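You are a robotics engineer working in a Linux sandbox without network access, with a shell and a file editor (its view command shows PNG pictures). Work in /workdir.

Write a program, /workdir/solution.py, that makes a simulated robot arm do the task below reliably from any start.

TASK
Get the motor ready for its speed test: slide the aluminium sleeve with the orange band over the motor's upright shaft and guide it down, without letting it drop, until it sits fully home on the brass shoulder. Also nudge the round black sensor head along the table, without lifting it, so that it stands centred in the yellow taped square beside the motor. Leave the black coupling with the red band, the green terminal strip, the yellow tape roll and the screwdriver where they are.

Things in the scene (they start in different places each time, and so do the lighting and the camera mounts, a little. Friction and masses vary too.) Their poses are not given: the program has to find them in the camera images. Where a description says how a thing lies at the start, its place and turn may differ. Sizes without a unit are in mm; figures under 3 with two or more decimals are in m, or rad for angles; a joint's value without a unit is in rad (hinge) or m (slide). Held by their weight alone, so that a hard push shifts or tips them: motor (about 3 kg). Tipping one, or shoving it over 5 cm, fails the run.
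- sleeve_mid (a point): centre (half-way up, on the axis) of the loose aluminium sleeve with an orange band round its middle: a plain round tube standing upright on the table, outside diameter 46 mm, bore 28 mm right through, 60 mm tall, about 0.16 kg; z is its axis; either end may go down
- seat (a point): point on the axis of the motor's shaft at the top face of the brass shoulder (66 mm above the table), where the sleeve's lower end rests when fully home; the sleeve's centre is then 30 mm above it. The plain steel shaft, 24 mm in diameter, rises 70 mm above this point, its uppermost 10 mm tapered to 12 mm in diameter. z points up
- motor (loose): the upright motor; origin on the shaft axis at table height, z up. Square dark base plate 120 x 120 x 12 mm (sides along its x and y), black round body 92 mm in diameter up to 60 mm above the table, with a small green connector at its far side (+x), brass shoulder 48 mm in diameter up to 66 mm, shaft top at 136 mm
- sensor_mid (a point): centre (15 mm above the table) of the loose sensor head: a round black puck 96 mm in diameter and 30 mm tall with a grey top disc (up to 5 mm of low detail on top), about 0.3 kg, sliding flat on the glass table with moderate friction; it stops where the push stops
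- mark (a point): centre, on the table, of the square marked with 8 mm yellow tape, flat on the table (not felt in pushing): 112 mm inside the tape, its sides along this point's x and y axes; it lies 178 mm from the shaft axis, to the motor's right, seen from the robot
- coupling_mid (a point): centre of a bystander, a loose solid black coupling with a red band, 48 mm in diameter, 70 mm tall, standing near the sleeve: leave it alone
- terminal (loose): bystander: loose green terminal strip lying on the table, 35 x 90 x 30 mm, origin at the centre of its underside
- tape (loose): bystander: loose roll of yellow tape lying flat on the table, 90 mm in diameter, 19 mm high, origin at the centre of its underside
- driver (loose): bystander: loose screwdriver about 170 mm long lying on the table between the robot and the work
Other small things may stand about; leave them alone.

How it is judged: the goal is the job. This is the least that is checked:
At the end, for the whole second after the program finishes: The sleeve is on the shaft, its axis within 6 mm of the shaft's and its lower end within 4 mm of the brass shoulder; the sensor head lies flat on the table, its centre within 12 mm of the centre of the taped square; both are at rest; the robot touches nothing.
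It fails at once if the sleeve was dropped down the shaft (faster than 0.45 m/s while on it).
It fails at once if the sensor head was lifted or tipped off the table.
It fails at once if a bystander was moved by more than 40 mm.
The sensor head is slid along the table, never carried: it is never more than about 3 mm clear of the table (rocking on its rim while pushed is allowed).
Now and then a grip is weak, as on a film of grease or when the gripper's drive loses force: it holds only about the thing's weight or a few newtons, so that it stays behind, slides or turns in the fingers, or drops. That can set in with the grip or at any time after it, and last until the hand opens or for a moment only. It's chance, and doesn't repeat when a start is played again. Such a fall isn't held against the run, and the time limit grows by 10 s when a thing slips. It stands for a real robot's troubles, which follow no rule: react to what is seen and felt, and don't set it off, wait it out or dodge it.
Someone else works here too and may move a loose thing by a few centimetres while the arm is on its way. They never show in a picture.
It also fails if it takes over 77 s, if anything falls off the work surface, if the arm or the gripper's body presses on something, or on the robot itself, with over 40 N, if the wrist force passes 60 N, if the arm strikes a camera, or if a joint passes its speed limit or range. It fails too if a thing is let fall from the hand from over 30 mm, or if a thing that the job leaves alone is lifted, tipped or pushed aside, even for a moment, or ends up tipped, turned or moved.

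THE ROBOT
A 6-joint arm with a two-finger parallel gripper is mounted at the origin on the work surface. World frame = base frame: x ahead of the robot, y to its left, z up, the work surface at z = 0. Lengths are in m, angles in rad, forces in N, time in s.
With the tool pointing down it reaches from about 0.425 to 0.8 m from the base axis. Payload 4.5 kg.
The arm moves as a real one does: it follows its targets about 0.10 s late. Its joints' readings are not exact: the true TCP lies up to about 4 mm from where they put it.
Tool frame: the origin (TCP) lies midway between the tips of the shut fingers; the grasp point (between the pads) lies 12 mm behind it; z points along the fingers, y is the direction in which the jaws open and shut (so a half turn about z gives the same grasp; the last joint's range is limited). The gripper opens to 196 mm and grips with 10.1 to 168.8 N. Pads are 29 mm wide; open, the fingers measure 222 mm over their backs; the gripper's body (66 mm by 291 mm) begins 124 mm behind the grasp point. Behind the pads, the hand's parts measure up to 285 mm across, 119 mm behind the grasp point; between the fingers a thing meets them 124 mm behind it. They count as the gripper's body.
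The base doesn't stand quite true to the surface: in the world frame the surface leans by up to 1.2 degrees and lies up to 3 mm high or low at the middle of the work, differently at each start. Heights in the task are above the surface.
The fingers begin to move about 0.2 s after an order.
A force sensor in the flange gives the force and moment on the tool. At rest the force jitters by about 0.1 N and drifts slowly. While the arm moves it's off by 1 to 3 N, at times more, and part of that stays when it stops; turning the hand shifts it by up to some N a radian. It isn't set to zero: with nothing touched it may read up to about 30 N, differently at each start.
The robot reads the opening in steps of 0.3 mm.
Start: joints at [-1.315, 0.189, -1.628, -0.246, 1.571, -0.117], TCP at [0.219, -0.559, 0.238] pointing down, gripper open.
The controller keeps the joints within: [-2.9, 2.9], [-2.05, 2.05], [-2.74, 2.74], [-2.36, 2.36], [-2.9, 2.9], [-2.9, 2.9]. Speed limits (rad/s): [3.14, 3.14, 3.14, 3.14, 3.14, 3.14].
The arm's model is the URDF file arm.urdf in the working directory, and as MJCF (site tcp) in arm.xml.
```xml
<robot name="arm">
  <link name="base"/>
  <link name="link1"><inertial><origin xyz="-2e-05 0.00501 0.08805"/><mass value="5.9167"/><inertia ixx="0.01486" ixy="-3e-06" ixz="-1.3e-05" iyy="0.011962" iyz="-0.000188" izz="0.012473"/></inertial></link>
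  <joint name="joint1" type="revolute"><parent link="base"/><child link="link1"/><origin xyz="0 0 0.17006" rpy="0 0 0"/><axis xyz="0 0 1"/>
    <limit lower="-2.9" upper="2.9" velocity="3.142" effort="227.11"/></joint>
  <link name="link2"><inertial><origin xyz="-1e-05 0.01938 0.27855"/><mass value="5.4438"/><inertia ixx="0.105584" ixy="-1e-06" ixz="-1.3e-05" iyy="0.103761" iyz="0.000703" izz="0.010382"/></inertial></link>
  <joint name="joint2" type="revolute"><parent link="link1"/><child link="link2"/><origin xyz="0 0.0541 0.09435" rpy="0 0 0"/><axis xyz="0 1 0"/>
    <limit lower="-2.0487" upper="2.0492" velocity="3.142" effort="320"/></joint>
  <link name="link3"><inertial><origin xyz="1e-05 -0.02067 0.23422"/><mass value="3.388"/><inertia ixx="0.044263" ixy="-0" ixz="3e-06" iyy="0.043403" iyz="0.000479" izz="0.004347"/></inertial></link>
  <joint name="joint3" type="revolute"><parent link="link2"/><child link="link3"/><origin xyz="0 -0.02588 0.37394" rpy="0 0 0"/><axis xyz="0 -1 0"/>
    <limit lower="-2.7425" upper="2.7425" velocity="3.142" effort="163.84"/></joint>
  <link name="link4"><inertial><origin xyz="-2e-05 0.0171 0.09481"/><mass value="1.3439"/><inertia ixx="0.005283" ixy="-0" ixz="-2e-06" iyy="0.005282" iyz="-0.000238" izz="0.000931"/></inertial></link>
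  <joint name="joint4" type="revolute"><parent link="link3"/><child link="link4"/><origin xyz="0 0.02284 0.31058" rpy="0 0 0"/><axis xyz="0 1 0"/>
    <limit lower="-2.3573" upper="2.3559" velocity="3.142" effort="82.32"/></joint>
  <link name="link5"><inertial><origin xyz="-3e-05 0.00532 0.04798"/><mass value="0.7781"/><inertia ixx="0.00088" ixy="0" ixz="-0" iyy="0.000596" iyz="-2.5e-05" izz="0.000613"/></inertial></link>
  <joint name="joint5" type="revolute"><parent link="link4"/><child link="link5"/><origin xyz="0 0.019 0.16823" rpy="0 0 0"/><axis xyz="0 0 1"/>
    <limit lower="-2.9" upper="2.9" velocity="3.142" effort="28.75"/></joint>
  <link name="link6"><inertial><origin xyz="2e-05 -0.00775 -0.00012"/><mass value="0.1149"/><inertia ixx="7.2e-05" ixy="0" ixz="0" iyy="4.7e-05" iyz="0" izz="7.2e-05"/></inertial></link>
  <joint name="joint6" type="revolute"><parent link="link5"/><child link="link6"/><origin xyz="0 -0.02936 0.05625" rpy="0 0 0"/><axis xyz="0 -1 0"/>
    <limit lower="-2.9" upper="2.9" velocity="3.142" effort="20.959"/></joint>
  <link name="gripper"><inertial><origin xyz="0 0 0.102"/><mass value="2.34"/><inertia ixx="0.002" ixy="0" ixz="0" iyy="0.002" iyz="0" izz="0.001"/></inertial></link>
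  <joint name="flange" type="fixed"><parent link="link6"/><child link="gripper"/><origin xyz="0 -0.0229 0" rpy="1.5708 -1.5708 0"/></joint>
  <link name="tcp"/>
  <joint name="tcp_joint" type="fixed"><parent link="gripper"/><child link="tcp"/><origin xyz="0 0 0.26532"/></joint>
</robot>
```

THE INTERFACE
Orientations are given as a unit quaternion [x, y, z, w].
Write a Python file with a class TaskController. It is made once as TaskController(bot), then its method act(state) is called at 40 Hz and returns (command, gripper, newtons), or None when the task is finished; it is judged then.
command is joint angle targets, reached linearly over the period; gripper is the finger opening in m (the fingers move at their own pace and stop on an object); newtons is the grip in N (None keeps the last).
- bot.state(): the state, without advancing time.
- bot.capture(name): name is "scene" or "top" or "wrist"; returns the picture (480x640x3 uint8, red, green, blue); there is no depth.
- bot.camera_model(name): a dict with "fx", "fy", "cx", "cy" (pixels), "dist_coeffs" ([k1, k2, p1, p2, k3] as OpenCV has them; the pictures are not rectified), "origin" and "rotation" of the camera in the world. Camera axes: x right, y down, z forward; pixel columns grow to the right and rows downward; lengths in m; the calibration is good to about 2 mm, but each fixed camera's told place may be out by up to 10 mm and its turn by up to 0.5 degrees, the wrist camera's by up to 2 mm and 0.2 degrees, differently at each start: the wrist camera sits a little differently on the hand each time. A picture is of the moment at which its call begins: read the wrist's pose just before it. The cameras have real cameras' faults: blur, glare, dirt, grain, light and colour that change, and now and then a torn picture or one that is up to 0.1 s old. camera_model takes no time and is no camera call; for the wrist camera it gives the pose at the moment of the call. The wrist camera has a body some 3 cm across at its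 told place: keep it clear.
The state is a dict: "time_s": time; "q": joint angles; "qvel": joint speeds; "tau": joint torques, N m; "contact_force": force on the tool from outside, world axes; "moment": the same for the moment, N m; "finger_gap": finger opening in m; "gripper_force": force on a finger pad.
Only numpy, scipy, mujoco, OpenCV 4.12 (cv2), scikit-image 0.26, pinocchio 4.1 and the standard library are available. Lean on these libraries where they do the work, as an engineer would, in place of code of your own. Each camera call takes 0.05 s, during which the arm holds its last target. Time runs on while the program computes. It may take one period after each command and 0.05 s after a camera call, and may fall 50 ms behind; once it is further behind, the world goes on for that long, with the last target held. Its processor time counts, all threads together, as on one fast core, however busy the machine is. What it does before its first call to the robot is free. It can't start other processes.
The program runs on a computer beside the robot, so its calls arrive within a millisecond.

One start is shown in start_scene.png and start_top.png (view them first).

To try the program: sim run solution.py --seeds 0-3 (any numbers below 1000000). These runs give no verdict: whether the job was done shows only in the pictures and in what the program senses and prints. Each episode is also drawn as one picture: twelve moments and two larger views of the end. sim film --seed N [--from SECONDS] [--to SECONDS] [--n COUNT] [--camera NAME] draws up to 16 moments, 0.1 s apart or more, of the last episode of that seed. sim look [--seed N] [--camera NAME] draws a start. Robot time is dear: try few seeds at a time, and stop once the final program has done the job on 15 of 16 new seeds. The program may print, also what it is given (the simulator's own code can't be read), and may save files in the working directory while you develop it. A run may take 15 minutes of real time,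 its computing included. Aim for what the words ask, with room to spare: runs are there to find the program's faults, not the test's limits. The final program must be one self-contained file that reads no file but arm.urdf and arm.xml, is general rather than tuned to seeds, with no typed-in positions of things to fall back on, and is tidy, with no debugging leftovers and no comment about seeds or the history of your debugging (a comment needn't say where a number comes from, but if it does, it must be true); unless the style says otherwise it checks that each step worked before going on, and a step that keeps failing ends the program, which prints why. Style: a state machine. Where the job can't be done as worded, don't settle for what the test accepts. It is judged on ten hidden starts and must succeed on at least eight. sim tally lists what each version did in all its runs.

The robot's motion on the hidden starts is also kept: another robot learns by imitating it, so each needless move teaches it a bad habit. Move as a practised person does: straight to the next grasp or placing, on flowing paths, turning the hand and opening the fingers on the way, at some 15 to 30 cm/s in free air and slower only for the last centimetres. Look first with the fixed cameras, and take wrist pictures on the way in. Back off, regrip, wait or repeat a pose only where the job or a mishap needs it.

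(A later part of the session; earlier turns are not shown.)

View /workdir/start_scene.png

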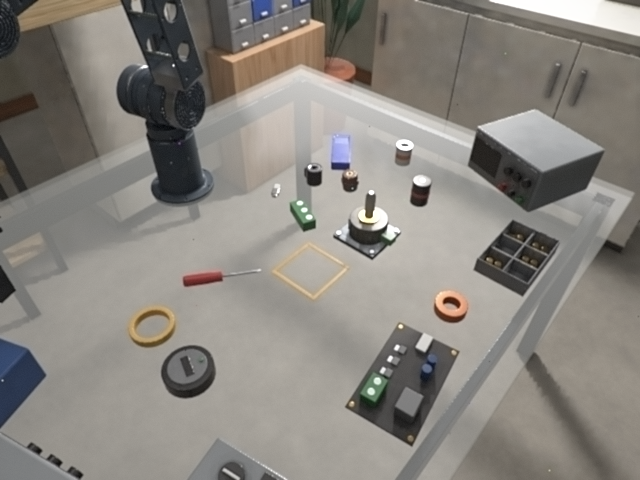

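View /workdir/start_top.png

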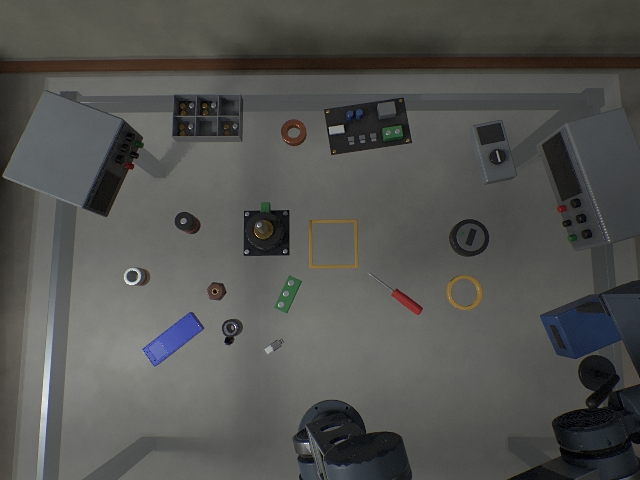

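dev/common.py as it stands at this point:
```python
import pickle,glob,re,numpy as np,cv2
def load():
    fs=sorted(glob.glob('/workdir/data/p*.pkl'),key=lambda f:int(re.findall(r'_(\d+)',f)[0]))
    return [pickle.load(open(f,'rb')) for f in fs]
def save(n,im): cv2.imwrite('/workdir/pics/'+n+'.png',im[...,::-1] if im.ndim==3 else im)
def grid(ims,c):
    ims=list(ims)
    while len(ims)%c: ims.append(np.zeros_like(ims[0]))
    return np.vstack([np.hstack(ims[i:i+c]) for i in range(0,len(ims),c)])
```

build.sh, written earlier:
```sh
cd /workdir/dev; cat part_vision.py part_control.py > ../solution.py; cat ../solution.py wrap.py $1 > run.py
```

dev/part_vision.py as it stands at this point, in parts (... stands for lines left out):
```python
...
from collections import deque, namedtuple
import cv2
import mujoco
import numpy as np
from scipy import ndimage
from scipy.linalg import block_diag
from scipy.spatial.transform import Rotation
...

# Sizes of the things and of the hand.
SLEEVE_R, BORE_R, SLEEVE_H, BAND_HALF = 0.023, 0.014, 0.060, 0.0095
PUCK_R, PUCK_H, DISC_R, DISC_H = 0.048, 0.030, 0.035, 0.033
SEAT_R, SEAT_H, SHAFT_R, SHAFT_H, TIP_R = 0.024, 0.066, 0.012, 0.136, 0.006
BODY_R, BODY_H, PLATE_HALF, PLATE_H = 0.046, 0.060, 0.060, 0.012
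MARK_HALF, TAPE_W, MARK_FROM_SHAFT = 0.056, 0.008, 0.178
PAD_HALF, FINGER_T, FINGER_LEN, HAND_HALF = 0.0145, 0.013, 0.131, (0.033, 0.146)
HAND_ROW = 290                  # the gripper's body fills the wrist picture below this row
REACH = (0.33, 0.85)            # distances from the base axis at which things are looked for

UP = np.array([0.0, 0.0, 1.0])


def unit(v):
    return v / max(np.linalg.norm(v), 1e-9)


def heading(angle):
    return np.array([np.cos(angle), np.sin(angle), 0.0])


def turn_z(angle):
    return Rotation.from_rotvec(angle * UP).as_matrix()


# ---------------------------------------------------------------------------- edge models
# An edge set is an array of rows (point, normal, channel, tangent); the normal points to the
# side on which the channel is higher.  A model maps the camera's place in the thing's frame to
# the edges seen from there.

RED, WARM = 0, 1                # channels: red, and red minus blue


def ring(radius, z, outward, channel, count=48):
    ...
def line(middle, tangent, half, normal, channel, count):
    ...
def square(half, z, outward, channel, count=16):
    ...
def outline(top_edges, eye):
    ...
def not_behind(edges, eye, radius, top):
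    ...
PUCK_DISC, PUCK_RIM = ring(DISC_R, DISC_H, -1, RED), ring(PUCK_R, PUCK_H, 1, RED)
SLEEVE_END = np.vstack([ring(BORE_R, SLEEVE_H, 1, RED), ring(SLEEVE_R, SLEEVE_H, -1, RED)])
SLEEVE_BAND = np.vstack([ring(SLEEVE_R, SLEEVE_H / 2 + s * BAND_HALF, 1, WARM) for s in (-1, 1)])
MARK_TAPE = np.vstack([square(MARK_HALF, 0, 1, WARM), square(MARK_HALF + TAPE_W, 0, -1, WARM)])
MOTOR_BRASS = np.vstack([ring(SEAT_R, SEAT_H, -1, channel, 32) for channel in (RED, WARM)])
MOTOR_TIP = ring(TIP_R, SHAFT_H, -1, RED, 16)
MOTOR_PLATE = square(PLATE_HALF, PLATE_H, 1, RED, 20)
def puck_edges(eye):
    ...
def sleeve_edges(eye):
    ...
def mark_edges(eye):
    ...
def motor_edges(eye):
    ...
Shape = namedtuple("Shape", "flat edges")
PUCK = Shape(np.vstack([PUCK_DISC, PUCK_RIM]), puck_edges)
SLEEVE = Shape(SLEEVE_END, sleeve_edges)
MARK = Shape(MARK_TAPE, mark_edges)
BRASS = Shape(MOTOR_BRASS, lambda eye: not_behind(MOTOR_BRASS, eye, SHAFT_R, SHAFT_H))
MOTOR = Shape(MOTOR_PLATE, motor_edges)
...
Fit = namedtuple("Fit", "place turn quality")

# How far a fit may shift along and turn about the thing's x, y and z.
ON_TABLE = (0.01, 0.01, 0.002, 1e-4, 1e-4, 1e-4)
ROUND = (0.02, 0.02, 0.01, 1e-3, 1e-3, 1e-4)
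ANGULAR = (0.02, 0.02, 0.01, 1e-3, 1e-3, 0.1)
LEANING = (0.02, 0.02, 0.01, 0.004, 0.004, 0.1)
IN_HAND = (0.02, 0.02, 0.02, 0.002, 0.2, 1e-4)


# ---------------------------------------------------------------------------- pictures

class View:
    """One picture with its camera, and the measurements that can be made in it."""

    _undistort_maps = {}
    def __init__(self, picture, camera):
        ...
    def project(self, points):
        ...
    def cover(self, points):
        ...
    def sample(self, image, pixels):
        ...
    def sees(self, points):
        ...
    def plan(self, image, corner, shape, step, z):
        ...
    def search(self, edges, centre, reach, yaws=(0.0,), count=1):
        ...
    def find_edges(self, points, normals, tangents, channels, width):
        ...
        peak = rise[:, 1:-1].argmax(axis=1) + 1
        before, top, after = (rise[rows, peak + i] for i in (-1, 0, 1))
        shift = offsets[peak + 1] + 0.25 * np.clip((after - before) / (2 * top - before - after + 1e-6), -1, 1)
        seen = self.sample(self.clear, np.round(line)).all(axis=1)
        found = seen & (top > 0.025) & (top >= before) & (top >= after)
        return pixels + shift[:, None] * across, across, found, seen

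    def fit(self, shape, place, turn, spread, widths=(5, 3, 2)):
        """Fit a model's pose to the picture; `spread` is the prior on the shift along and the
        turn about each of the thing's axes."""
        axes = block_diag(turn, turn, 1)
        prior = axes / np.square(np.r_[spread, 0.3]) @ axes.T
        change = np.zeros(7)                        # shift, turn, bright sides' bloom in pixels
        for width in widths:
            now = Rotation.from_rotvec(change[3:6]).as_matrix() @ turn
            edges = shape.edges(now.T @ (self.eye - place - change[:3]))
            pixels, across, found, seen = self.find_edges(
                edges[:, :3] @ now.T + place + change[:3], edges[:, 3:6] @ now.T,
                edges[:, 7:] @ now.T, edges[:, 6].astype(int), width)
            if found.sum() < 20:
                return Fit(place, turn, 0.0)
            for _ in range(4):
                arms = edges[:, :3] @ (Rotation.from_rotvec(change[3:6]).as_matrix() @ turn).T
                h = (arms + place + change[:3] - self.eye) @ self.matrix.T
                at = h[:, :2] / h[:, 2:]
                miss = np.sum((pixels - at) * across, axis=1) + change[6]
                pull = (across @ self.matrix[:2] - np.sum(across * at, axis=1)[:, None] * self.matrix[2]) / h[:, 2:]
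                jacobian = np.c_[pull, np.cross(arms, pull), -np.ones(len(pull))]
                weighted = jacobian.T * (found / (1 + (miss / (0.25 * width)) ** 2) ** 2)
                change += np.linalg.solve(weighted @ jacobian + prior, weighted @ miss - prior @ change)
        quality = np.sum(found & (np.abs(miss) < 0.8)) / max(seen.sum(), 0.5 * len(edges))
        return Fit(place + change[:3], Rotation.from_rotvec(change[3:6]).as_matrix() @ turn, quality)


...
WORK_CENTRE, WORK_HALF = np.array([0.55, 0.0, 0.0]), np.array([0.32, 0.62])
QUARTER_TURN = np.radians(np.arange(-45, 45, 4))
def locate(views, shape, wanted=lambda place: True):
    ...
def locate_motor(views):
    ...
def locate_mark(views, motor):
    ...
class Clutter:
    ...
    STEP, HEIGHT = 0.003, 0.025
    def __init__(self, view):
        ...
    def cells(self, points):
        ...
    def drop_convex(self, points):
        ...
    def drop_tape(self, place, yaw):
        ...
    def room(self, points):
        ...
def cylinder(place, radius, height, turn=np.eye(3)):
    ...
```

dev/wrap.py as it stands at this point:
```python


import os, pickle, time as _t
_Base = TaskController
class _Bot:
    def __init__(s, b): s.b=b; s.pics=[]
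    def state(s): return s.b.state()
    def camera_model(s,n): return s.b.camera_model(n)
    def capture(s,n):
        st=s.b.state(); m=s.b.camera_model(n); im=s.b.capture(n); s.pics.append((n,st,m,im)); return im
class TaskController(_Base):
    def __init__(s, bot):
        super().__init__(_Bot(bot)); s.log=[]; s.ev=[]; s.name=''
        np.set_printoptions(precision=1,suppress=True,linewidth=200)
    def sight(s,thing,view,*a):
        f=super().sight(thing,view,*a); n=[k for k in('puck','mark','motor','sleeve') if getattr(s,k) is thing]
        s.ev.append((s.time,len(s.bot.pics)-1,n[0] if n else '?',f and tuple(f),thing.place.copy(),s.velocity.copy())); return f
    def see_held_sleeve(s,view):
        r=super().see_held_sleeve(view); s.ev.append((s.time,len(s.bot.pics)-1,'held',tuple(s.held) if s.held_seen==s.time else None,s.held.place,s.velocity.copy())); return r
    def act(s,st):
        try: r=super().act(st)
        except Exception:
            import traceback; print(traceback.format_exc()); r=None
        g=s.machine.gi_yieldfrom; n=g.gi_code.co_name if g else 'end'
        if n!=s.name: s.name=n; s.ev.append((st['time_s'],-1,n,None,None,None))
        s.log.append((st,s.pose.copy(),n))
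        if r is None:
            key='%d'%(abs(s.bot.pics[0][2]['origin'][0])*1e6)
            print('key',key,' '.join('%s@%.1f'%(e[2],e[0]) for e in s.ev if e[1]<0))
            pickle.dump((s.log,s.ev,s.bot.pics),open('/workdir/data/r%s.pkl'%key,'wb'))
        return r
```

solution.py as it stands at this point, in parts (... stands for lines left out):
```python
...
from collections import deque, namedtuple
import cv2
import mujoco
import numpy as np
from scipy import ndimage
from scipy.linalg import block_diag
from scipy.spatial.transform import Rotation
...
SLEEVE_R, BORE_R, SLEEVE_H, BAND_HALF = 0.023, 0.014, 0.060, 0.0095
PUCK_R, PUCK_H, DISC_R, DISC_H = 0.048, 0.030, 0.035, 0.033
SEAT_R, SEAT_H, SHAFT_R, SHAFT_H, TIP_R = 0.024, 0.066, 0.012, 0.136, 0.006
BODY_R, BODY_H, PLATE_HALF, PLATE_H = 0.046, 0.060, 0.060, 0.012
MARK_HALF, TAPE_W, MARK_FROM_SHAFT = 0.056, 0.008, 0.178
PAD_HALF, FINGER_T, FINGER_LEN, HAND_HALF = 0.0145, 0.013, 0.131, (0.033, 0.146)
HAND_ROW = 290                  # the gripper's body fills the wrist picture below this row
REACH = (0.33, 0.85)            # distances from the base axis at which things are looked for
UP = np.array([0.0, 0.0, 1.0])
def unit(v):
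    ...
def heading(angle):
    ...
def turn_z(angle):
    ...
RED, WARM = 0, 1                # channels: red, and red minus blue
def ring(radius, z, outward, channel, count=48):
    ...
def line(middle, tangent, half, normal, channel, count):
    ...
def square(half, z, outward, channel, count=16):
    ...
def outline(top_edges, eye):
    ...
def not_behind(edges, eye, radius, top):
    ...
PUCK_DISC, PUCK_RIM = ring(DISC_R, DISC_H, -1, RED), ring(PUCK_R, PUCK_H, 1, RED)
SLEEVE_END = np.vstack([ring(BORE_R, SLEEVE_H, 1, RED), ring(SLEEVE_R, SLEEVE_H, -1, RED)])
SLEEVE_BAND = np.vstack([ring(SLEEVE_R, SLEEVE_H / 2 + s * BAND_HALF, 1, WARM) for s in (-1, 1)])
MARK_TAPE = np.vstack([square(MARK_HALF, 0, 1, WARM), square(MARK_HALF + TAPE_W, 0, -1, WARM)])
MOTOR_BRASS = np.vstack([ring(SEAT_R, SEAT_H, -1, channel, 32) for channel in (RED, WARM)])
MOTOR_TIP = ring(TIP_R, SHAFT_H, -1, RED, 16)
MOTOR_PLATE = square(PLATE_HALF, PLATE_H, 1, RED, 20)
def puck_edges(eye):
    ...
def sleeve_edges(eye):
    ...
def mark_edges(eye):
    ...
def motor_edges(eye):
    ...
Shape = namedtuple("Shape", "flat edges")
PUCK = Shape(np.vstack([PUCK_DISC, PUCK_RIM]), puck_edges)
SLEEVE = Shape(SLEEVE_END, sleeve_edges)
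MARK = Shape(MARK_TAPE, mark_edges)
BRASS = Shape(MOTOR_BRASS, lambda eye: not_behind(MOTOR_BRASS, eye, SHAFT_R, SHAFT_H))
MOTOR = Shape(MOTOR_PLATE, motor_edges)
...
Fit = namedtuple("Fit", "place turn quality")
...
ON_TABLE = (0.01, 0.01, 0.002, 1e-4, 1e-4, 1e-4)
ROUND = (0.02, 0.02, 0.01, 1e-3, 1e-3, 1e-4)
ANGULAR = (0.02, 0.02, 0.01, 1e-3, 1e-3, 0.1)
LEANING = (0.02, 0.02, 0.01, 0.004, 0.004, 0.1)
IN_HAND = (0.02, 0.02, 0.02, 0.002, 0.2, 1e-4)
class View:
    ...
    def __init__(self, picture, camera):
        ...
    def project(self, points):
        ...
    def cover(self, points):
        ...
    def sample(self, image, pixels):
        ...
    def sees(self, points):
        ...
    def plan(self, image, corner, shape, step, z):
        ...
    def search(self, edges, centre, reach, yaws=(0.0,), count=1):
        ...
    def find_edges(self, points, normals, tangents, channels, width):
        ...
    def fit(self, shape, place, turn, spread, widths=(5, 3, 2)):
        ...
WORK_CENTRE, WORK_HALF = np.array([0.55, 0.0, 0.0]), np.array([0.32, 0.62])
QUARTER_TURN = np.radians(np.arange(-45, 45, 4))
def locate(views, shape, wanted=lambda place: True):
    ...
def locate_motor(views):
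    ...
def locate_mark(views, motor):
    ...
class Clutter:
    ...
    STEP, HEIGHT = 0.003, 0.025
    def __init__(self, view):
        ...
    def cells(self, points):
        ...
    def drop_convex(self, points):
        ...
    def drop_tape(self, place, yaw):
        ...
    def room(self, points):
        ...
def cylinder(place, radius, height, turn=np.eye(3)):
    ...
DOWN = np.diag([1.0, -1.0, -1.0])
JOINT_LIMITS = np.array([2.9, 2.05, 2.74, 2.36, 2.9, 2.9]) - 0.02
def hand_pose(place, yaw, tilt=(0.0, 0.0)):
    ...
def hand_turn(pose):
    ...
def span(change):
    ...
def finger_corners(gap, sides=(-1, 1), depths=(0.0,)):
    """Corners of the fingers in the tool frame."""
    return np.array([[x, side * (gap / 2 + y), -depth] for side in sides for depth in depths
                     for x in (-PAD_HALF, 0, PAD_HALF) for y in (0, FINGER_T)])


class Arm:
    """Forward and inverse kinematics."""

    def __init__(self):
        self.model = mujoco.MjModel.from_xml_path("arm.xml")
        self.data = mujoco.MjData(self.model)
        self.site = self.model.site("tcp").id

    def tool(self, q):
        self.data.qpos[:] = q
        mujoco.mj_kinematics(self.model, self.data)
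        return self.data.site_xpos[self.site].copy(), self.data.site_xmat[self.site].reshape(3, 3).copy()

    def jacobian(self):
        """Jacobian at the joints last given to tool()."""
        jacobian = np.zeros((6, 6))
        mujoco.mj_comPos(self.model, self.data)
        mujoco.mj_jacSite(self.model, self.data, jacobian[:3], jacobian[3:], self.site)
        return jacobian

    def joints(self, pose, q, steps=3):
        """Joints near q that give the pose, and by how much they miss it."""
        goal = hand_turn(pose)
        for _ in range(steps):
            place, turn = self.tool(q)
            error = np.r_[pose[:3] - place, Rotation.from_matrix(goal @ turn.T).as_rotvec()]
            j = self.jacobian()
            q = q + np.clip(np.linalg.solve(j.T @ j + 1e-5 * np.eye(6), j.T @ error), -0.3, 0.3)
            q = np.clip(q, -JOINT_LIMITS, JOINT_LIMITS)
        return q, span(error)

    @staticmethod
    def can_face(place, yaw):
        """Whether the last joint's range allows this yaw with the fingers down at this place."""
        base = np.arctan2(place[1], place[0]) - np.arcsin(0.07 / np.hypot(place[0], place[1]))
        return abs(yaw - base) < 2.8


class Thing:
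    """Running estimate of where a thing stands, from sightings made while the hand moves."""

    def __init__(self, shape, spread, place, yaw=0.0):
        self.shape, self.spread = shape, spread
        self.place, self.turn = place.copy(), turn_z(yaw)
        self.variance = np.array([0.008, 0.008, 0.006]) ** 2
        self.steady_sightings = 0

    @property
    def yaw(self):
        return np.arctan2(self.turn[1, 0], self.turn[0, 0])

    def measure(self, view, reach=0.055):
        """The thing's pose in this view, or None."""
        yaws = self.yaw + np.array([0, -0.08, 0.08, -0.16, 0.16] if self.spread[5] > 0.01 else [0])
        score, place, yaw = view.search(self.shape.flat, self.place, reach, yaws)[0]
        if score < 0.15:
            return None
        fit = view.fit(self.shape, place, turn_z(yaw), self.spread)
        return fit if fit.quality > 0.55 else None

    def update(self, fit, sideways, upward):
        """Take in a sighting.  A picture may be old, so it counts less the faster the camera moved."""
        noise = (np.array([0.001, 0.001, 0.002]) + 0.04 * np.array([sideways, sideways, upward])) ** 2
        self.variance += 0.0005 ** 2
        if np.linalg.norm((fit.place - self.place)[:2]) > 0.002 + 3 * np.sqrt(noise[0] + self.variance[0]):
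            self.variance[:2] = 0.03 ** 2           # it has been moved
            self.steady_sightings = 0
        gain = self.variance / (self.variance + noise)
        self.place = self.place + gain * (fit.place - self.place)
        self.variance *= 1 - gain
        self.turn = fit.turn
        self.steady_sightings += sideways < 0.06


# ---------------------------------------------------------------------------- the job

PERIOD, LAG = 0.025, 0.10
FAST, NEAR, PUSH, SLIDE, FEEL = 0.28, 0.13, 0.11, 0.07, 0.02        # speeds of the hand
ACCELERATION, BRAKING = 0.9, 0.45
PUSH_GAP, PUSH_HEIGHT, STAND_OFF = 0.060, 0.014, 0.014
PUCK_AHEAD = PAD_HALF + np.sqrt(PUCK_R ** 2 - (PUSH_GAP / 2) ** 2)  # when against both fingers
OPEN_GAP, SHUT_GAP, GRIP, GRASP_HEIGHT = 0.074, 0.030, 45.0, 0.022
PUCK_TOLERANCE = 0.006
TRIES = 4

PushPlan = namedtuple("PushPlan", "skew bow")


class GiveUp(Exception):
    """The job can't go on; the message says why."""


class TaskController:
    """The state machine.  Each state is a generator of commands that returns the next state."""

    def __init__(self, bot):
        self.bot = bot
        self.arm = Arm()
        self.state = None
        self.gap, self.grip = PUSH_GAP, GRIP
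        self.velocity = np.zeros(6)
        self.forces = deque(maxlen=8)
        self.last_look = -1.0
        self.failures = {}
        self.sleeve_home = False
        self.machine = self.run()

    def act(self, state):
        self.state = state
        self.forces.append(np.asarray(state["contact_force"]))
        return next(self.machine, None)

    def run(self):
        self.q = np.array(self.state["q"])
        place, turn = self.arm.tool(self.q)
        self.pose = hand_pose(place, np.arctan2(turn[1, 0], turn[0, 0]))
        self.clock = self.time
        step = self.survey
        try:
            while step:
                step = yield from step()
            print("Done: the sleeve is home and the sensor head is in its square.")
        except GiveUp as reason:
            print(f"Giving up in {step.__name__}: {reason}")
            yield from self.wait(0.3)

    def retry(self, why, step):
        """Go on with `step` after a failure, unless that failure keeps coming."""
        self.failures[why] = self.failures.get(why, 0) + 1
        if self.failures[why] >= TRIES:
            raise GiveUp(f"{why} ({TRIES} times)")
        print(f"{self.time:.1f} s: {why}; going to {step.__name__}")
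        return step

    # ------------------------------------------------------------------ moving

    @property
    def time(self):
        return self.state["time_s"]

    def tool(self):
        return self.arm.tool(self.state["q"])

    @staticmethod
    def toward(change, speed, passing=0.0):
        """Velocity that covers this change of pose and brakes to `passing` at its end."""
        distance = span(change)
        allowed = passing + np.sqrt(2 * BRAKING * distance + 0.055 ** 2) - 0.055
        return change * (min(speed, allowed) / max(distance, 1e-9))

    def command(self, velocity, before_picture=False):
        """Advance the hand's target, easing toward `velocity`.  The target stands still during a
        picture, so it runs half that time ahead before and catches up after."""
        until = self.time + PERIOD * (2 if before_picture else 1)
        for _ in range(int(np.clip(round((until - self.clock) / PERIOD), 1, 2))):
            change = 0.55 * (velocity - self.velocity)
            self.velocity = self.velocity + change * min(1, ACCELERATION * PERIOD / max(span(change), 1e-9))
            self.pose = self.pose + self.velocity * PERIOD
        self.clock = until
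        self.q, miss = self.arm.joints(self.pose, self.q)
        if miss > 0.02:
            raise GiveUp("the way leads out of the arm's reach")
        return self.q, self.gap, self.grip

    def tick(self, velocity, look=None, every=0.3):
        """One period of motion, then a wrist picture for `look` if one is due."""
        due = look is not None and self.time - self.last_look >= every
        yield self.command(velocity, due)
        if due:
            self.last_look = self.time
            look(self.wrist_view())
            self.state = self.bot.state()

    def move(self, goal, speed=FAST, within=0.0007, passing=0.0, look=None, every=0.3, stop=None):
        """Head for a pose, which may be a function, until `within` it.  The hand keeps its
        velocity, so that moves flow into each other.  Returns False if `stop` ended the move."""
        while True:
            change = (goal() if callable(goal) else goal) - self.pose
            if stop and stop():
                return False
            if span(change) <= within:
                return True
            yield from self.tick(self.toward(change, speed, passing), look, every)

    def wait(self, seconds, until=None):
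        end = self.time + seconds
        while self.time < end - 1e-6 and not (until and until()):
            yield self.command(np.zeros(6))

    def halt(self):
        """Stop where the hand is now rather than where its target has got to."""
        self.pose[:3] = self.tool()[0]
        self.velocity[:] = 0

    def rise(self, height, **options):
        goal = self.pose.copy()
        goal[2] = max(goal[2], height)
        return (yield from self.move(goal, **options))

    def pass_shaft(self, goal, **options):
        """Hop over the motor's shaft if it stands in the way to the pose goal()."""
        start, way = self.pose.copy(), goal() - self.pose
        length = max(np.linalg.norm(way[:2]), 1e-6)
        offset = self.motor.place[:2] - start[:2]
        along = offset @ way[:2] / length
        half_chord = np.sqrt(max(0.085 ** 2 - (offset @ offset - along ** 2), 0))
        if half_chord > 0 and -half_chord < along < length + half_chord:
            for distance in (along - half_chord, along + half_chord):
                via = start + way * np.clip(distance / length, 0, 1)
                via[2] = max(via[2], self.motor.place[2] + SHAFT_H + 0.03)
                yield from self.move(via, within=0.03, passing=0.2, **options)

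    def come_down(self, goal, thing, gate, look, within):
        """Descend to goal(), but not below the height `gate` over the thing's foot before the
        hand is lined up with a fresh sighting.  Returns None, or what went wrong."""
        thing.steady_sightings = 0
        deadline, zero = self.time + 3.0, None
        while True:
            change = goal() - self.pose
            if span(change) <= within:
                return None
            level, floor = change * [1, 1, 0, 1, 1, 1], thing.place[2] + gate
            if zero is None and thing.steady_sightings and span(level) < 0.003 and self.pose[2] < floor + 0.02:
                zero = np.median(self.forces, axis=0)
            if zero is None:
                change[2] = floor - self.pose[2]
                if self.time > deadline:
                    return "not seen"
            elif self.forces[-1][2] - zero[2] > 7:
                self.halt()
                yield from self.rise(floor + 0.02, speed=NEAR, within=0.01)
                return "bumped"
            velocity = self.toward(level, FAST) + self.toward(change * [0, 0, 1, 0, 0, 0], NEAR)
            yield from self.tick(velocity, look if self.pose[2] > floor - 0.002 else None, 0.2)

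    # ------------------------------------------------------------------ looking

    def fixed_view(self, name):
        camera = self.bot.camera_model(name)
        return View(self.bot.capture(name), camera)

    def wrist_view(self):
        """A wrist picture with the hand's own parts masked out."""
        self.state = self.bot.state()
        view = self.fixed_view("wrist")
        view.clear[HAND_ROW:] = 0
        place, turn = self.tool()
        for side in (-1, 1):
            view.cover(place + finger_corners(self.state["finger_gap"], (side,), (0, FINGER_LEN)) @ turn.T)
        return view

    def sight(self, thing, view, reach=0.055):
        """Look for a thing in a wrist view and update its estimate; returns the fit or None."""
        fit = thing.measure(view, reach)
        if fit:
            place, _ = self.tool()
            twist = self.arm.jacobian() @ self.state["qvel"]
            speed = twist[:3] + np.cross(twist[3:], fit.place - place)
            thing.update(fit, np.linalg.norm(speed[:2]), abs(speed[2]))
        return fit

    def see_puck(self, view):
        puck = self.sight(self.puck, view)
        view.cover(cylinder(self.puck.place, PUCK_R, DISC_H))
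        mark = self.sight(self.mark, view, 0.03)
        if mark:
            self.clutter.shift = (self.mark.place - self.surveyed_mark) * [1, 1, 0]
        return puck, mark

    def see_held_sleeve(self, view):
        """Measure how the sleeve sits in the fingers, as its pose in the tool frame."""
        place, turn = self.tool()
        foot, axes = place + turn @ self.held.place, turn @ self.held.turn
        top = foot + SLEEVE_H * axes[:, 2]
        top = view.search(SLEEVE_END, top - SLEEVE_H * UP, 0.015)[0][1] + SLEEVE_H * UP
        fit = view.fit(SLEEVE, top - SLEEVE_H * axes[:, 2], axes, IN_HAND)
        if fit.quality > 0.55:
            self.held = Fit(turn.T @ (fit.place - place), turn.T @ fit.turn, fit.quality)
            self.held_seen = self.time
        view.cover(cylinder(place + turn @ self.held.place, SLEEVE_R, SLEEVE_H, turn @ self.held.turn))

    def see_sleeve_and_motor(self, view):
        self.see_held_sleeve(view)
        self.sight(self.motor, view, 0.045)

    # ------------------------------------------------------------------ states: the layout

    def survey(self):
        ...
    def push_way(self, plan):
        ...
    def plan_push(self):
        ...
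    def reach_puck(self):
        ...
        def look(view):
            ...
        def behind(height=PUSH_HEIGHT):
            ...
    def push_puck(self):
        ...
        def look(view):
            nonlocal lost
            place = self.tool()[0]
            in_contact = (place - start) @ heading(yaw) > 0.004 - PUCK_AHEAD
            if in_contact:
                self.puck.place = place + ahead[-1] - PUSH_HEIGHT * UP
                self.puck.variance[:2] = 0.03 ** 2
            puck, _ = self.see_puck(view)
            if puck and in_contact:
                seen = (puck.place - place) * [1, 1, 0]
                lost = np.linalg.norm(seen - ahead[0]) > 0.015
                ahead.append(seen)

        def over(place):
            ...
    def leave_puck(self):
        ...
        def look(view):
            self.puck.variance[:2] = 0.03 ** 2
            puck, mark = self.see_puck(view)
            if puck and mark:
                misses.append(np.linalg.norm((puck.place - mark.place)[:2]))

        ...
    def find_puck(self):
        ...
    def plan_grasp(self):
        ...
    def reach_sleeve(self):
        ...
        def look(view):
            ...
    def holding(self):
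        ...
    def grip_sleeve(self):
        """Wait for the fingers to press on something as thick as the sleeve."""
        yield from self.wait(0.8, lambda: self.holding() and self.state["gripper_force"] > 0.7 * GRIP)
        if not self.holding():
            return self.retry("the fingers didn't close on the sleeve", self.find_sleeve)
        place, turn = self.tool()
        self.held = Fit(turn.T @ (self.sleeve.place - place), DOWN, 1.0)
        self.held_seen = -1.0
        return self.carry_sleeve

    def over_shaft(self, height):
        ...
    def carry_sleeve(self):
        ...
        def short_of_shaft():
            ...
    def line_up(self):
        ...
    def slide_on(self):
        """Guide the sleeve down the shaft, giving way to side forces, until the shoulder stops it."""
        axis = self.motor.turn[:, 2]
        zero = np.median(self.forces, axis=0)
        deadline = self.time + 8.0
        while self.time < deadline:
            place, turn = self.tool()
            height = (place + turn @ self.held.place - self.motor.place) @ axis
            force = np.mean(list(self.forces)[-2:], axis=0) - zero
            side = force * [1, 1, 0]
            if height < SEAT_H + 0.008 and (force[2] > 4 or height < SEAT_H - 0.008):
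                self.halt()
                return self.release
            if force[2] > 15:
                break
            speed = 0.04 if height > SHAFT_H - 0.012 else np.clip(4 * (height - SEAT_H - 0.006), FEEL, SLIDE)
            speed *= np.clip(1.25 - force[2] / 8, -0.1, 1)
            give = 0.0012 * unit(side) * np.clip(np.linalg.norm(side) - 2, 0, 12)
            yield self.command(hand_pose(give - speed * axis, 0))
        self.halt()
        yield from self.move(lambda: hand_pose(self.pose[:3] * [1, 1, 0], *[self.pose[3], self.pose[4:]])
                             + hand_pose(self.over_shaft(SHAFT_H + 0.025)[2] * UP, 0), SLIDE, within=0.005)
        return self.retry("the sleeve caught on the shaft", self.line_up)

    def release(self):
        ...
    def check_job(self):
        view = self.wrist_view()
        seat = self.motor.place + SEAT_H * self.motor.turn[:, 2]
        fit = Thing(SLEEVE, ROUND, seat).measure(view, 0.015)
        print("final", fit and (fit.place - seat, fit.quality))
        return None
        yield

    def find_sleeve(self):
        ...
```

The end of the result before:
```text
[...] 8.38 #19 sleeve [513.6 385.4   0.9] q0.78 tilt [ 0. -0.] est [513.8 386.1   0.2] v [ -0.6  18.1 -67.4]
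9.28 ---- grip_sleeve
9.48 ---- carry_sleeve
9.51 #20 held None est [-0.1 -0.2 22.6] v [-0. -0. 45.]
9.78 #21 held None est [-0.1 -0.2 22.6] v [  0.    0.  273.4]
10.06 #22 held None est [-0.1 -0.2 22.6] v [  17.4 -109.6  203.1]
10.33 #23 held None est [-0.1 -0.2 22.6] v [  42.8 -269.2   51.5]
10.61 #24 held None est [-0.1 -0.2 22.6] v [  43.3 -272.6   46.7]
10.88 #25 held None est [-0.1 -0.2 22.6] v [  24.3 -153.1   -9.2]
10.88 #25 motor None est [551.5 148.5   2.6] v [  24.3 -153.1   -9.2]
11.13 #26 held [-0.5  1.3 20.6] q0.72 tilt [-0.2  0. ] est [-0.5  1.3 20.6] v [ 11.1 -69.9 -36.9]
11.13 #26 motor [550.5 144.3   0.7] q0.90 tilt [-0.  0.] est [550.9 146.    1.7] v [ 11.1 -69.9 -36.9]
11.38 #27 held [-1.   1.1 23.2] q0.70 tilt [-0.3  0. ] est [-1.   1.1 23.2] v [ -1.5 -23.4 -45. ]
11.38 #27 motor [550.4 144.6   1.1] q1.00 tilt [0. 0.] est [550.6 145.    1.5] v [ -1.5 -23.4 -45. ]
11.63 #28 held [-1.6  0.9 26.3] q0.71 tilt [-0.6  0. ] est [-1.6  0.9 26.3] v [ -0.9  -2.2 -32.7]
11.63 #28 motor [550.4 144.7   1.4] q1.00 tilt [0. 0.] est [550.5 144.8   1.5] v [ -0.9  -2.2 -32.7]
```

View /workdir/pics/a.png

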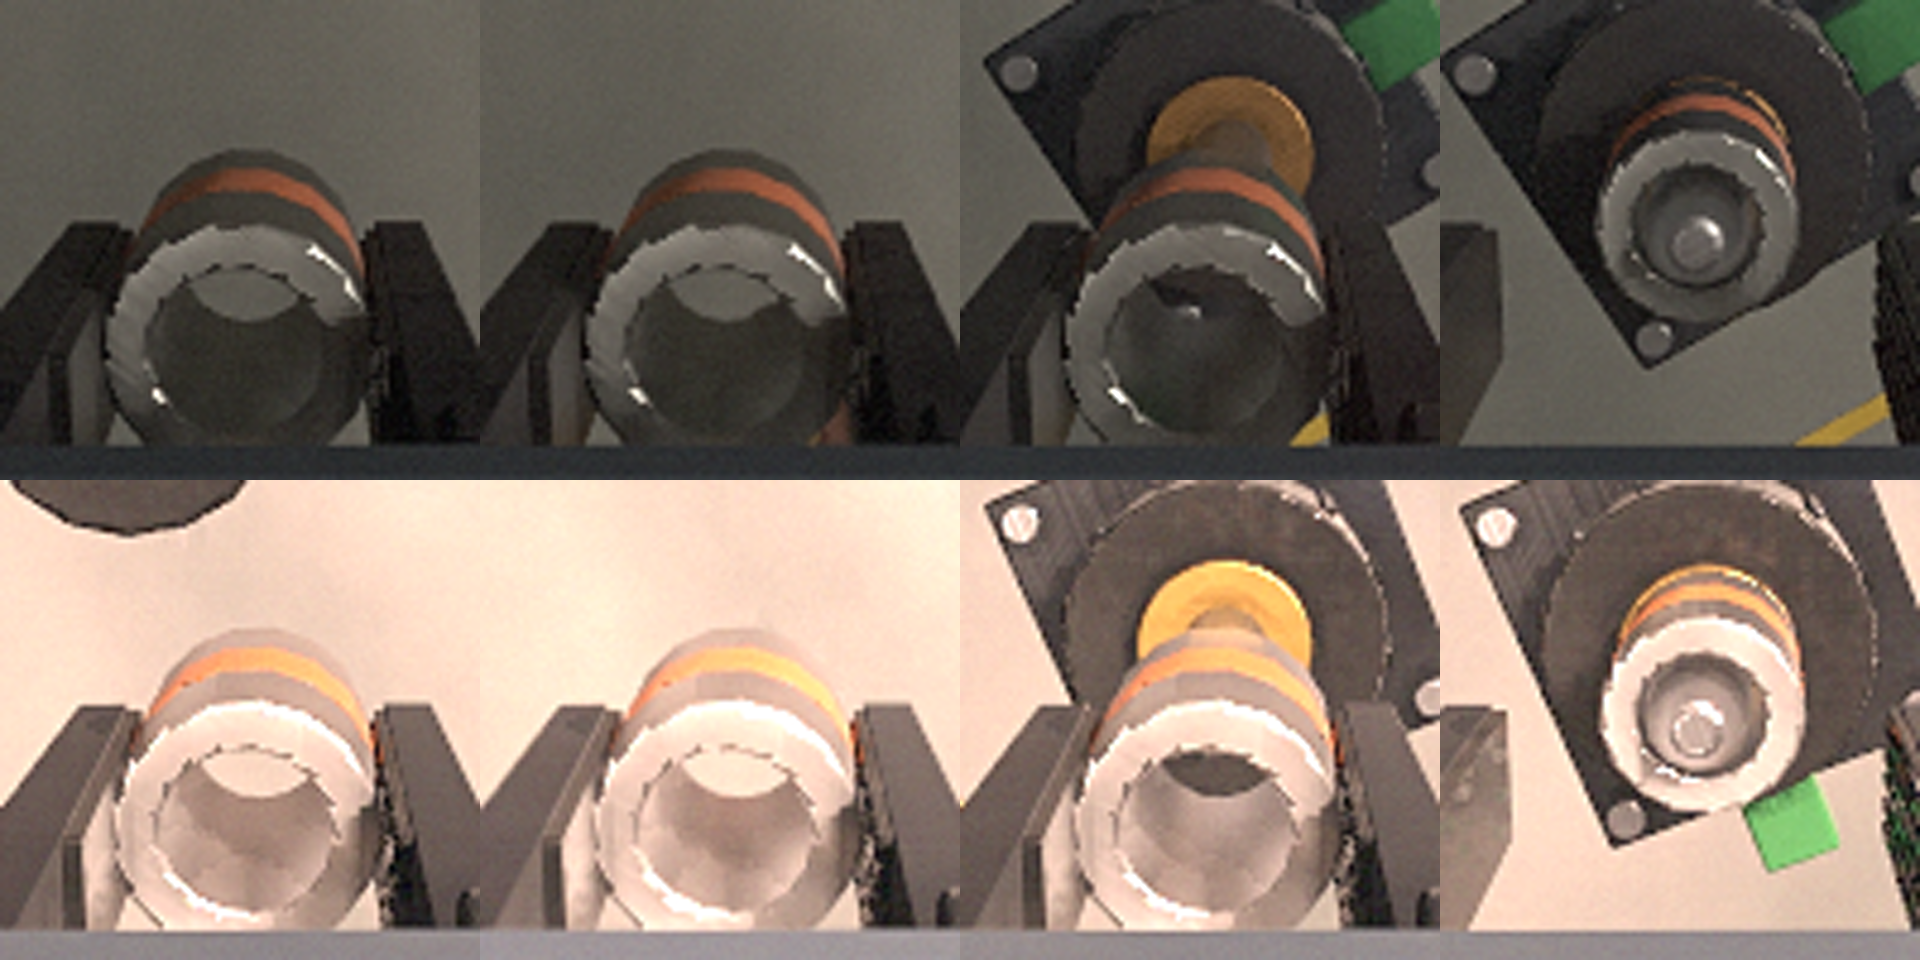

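```bash
cd /workdir/dev; cat > ed.py <<'E'
class F:
    def __init__(s,n): s.n=n; s.s=open(n).read()
    def rep(s,a,b):
        assert s.s.count(a)==1,(s.s.count(a),a); s.s=s.s.replace(a,b)
    def between(s,a,b,new):
        i=s.s.index(a); j=s.s.index(b,i) if b else len(s.s); s.s=s.s[:i]+new+s.s[j:]
    def save(s): open(s.n,'w').write(s.s)
E
python - <<'E'
from ed import F
v=F('part_vision.py')
v.rep("IN_HAND = (0.02, 0.02, 0.02, 0.002, 0.2, 1e-4)","JUST_GRIPPED = (0.005, 0.005, 1e-4, 1e-4, 1e-3, 1e-4)\nIN_HAND = (2e-5, 0.002, 0.01, 1e-4, 0.1, 1e-4)")
v.rep("    def fit(self, shape, place, turn, spread, widths=(5, 3, 2)):",'''    def contrast(self, edges, places, turn):
        """How well the edges match the picture with the thing at each of several places."""
        points = places[:, None] + edges[:, :3] @ turn.T
        pixels = self.project(points)
        step = self.project(points + 0.002 * edges[:, 3:6] @ turn.T) - pixels
        step *= 1.2 / (np.linalg.norm(step, axis=2, keepdims=True) + 1e-9)
        rise = self.sample(self.channels, pixels + step) - self.sample(self.channels, pixels - step)
        rise = rise[:, np.arange(len(edges)), edges[:, 6].astype(int)]
        return np.sum(self.sample(self.clear, np.round(pixels)) * rise / (np.abs(rise) + 0.15), axis=1)

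    def fit(self, shape, place, turn, spread, widths=(5, 3, 2), pivot=0.0):''')
v.rep('''        turn about each of the thing's axes."""
''','''        turn about each of the thing's axes, which cross `pivot` above its underside."""
        place = place + pivot * turn[:, 2]
''')
v.rep("edges = shape.edges(now.T @ (self.eye - place - change[:3]))\n","edges = shape.edges(now.T @ (self.eye - place - change[:3]) + pivot * UP).copy()\n            edges[:, 2] -= pivot\n")
v.rep("        return Fit(place + change[:3], Rotation.from_rotvec(change[3:6]).as_matrix() @ turn, quality)",
"        turn = Rotation.from_rotvec(change[3:6]).as_matrix() @ turn\n        return Fit(place + change[:3] - pivot * turn[:, 2], turn, quality)")
v.rep("def turn_z(angle):\n    return Rotation.from_rotvec(angle * UP).as_matrix()\n","def turn_z(angle):\n    return Rotation.from_rotvec(angle * UP).as_matrix()\n\n\ndef turn_y(angle):\n    return Rotation.from_rotvec([0, angle, 0]).as_matrix()\n")
v.rep("HAND_ROW = 290 ","HAND_ROW = 292 ")
v.rep("PAD_HALF, FINGER_T, FINGER_LEN, HAND_HALF = 0.0145, 0.013, 0.131, (0.033, 0.146)","PAD_HALF, PAD_DEPTH, FINGER_T, FINGER_LEN = 0.0145, 0.012, 0.013, 0.131")
v.save()
c=F('part_control.py')
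c.rep("self.variance = np.array([0.008, 0.008, 0.006]) ** 2","self.variance = np.diag([0.008, 0.008, 0.006]) ** 2")
c.between("    def update(self, fit, sideways","# -----------",'''    def forget_place(self):
        """Allow for the thing having moved along the table."""
        self.variance = np.diag([0.03 ** 2, 0.03 ** 2, self.variance[2, 2]])
        self.steady_sightings = 0

    def update(self, fit, velocity):
        """Take in a sighting.  A picture may be old, so it counts less along the camera's way."""
        noise = np.diag([0.001, 0.001, 0.002]) ** 2 + 0.03 ** 2 * np.outer(velocity, velocity)
        noise += (0.008 * np.linalg.norm(velocity[:2])) ** 2 * np.eye(3)
        self.variance = self.variance + 0.0007 ** 2 * np.eye(3)
        surprise = fit.place - self.place
        if surprise[:2] @ np.linalg.solve((self.variance + noise)[:2, :2], surprise[:2]) > 12:
            self.forget_place()
        gain = self.variance @ np.linalg.inv(self.variance + noise)
        self.place = self.place + gain @ surprise
        self.variance = self.variance - gain @ self.variance
        self.turn = fit.turn
        self.steady_sightings += np.linalg.norm(velocity[:2]) < 0.06


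class Hold:
    """How the sleeve sits in the fingers: its axis crosses the line between the pads at `pivot`
    (tool frame), its foot is `length` from there, and it is turned about that line by `pitch`."""

    def __init__(self, foot):
        self.pivot = np.r_[foot[:2], -PAD_DEPTH]
        self.length = self.first_length = foot[2] + PAD_DEPTH
        self.pitch = 0.0
        self.seen = None                            # time of the last sighting

    @property
    def turn(self):
        return DOWN @ turn_y(self.pitch)

    @property
    def foot(self):
        return self.pivot - self.length * self.turn[:, 2]

    def measure(self, view, place, turn):
        """Update from a wrist view taken with the tool at this pose; returns whether it was seen.
        One camera can't tell a slide from a shift toward itself, so the shift is measured only
        at first, when the sleeve is known not to have slid."""
        pivot = place + turn @ self.pivot
        length, pitch = self.length, self.pitch
        if self.seen is not None:
            lengths, options = np.arange(0.005, 0.068, 0.002), []
            for tried in np.radians(np.arange(-39, 40, 3)):
                axes = turn @ DOWN @ turn_y(tried)
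                edges = sleeve_edges(axes.T @ (view.eye - pivot) + self.length * UP)
                scores = view.contrast(edges, pivot - lengths[:, None] * axes[:, 2], axes)
                scores -= 100 * np.abs(lengths - self.length) + 6 * abs(tried - self.pitch)
                options.append((scores.max(), lengths[scores.argmax()], tried))
            _, length, pitch = max(options)
        axes = turn @ DOWN @ turn_y(pitch)
        spread, widths = (JUST_GRIPPED, (4, 2, 1.5)) if self.seen is None else (IN_HAND, (2, 1.5))
        fit = view.fit(SLEEVE, pivot - length * axes[:, 2], axes, spread, widths, pivot=length)
        if fit.quality < 0.4:
            return False
        foot, axis = turn.T @ (fit.place - place), turn.T @ fit.turn[:, 2]
        self.pitch = np.arctan2(axis[0], -axis[2])
        self.length = (self.pivot - foot) @ axis
        across = slice(0 if self.seen is None else 1, 2)
        self.pivot[across] = (foot + self.length * axis)[across]
        return True


''')
c.between("        deadline, zero = self.time + 3.0, None","    # ------------------------------------------------------------------ looking",'''        deadline = self.time + 3.5
        zero = np.median(self.forces, axis=0)
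        while True:
            change = goal() - self.pose
            if span(change) <= within:
                return None
            level, floor = change * [1, 1, 0, 1, 1, 1], thing.place[2] + gate
            above_gate = self.pose[2] > floor - 0.003
            if above_gate:
                zero = np.median(self.forces, axis=0)
                lined_up = span(level) < 0.003 + 0.3 * max(self.pose[2] - floor, 0)
                if not (thing.steady_sightings and lined_up):
                    change[2] = floor - self.pose[2]
                if self.time > deadline:
                    return "not seen"
            elif self.forces[-1][2] - zero[2] > 7:
                self.halt()
                yield from self.rise(floor + 0.02, speed=NEAR, within=0.01)
                return "bumped"
            velocity = self.toward(level, FAST) + self.toward(change * [0, 0, 1, 0, 0, 0], NEAR)
            yield from self.tick(velocity, look if above_gate else None, 0.2)

''')
c.between("    def wrist_view(self):","    def see_puck(",'''    def wrist_view(self):
        self.state = self.bot.state()
        view = self.fixed_view("wrist")
        view.clear[HAND_ROW:] = 0
        return view

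    def sight(self, thing, view, reach=0.055):
        """Look for a thing in a wrist view and update its estimate; returns the fit or None."""
        place, turn = self.tool()
        for side in (-1, 1):
            view.cover(place + finger_corners(self.state["finger_gap"], (side,), (0, FINGER_LEN)) @ turn.T)
        fit = thing.measure(view, reach)
        if fit:
            twist = self.arm.jacobian() @ self.state["qvel"]
            thing.update(fit, twist[:3] + np.cross(twist[3:], fit.place - place))
        return fit

''')
c.between("    def see_held_sleeve(","    def see_sleeve_and_motor",'''    def see_held_sleeve(self, view):
        place, turn = self.tool()
        if self.hold.measure(view, place, turn):
            self.hold.seen = self.time
        view.cover(cylinder(place + turn @ self.hold.foot, SLEEVE_R, SLEEVE_H, turn @ self.hold.turn))

''')
c.s=c.s.replace("self.puck.variance[:2] = 0.03 ** 2","self.puck.forget_place()")
c.rep("""        self.held = Fit(turn.T @ (self.sleeve.place - place), DOWN, 1.0)
        self.held_seen = -1.0
""","""        self.hold = Hold(turn.T @ (self.sleeve.place - place))
        self.see_held_sleeve(self.wrist_view())
        self.last_look = self.hold.seen = self.time
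""")
c.s=c.s.replace("self.held.place","self.hold.foot").replace("self.held.turn","self.hold.turn").replace("self.held_seen","self.hold.seen")
c.rep("if height < SEAT_H + 0.008 and (force[2] > 4 or height < SEAT_H - 0.008):","if height < SEAT_H + 0.008 and (force[2] > 4 or place[2] < self.motor.place[2] + SEAT_H):")
c.rep("np.clip(4 * (height - SEAT_H - 0.006), FEEL, SLIDE)","np.clip(4 * (height - SEAT_H - 0.003), FEEL, SLIDE)")
c.rep("GRASP_HEIGHT = 0.074, 0.030, 45.0, 0.022","GRASP_HEIGHT = 0.074, 0.030, 45.0, 0.022")
c.rep("(fit.place - seat, fit.quality)","((fit.place - seat)*1e3, fit.quality)")
c.save()
w=F('wrap.py')
w.rep("tuple(s.held) if s.held_seen==s.time else None,s.held.place","(s.hold.foot,s.hold.turn,1) if s.hold.seen==s.time else None,s.hold.foot")
w.save()
E
sh build.sh; cat > t5.py <<'E'
import sys,os; os.chdir('/workdir'); sys.path.insert(0,'/workdir')
from solution import *
from common import *
import time
np.set_printoptions(precision=1,suppress=True,linewidth=200)
arm=Arm()
for k in sys.argv[1:]:
    log,ev,pics=pickle.load(open('data/r%s.pkl'%k,'rb')); h=Hold(np.array([0,0,.0225]))
    for e in ev:
        if e[2]=='held':
            n,st,m,im=pics[e[1]]; t=time.process_time(); v=View(im,m); v.clear[HAND_ROW:]=0
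            r=h.measure(v,*arm.tool(st['q'])); h.seen=1; print(e[1],r,h.foot*1e3,'%.1f'%np.degrees(h.pitch),'%.3f'%(time.process_time()-t))
E
OMP_NUM_THREADS=1 python t5.py 333729 336379
```

```text
18 True [-1.6 -0.2 22.5] -0.0 0.006
19 True [-2.9 -0.6 25. ] 2.0 0.015
20 True [-3.1 -0.9 25.6] 2.3 0.014
21 True [-2.8 -0.8 25.5] 1.9 0.013
22 True [-3.  -1.  25.8] 2.2 0.013
23 True [-2.8 -1.2 26.1] 1.9 0.013
24 True [-2.4 -0.9 25.1] 1.3 0.013
25 True [-2.  -0.6 24.2] 0.6 0.013
26 True [-2.  -0.5 23.8] 0.7 0.013
27 True [-1.9 -0.5 24. ] 0.6 0.013
28 True [-1.9 -0.7 24.3] 0.6 0.013
20 True [-0.8  0.2 22.5] 0.0 0.005
21 True [-1.4  0.2 22.7] 1.0 0.013
22 True [-1.6 -0.  23.3] 1.2 0.013
23 True [-1.6 -0.2 23.5] 1.3 0.013
24 True [-1.6 -0.2 23.7] 1.3 0.013
25 True [-0.8  0.7 22.9] -0.1 0.013
26 True [-0.7  0.9 23. ] -0.2 0.013
27 True [-0.7  1.1 21.4] -0.2 0.013
28 True [-0.4  1.5 22.1] -0.8 0.013
```

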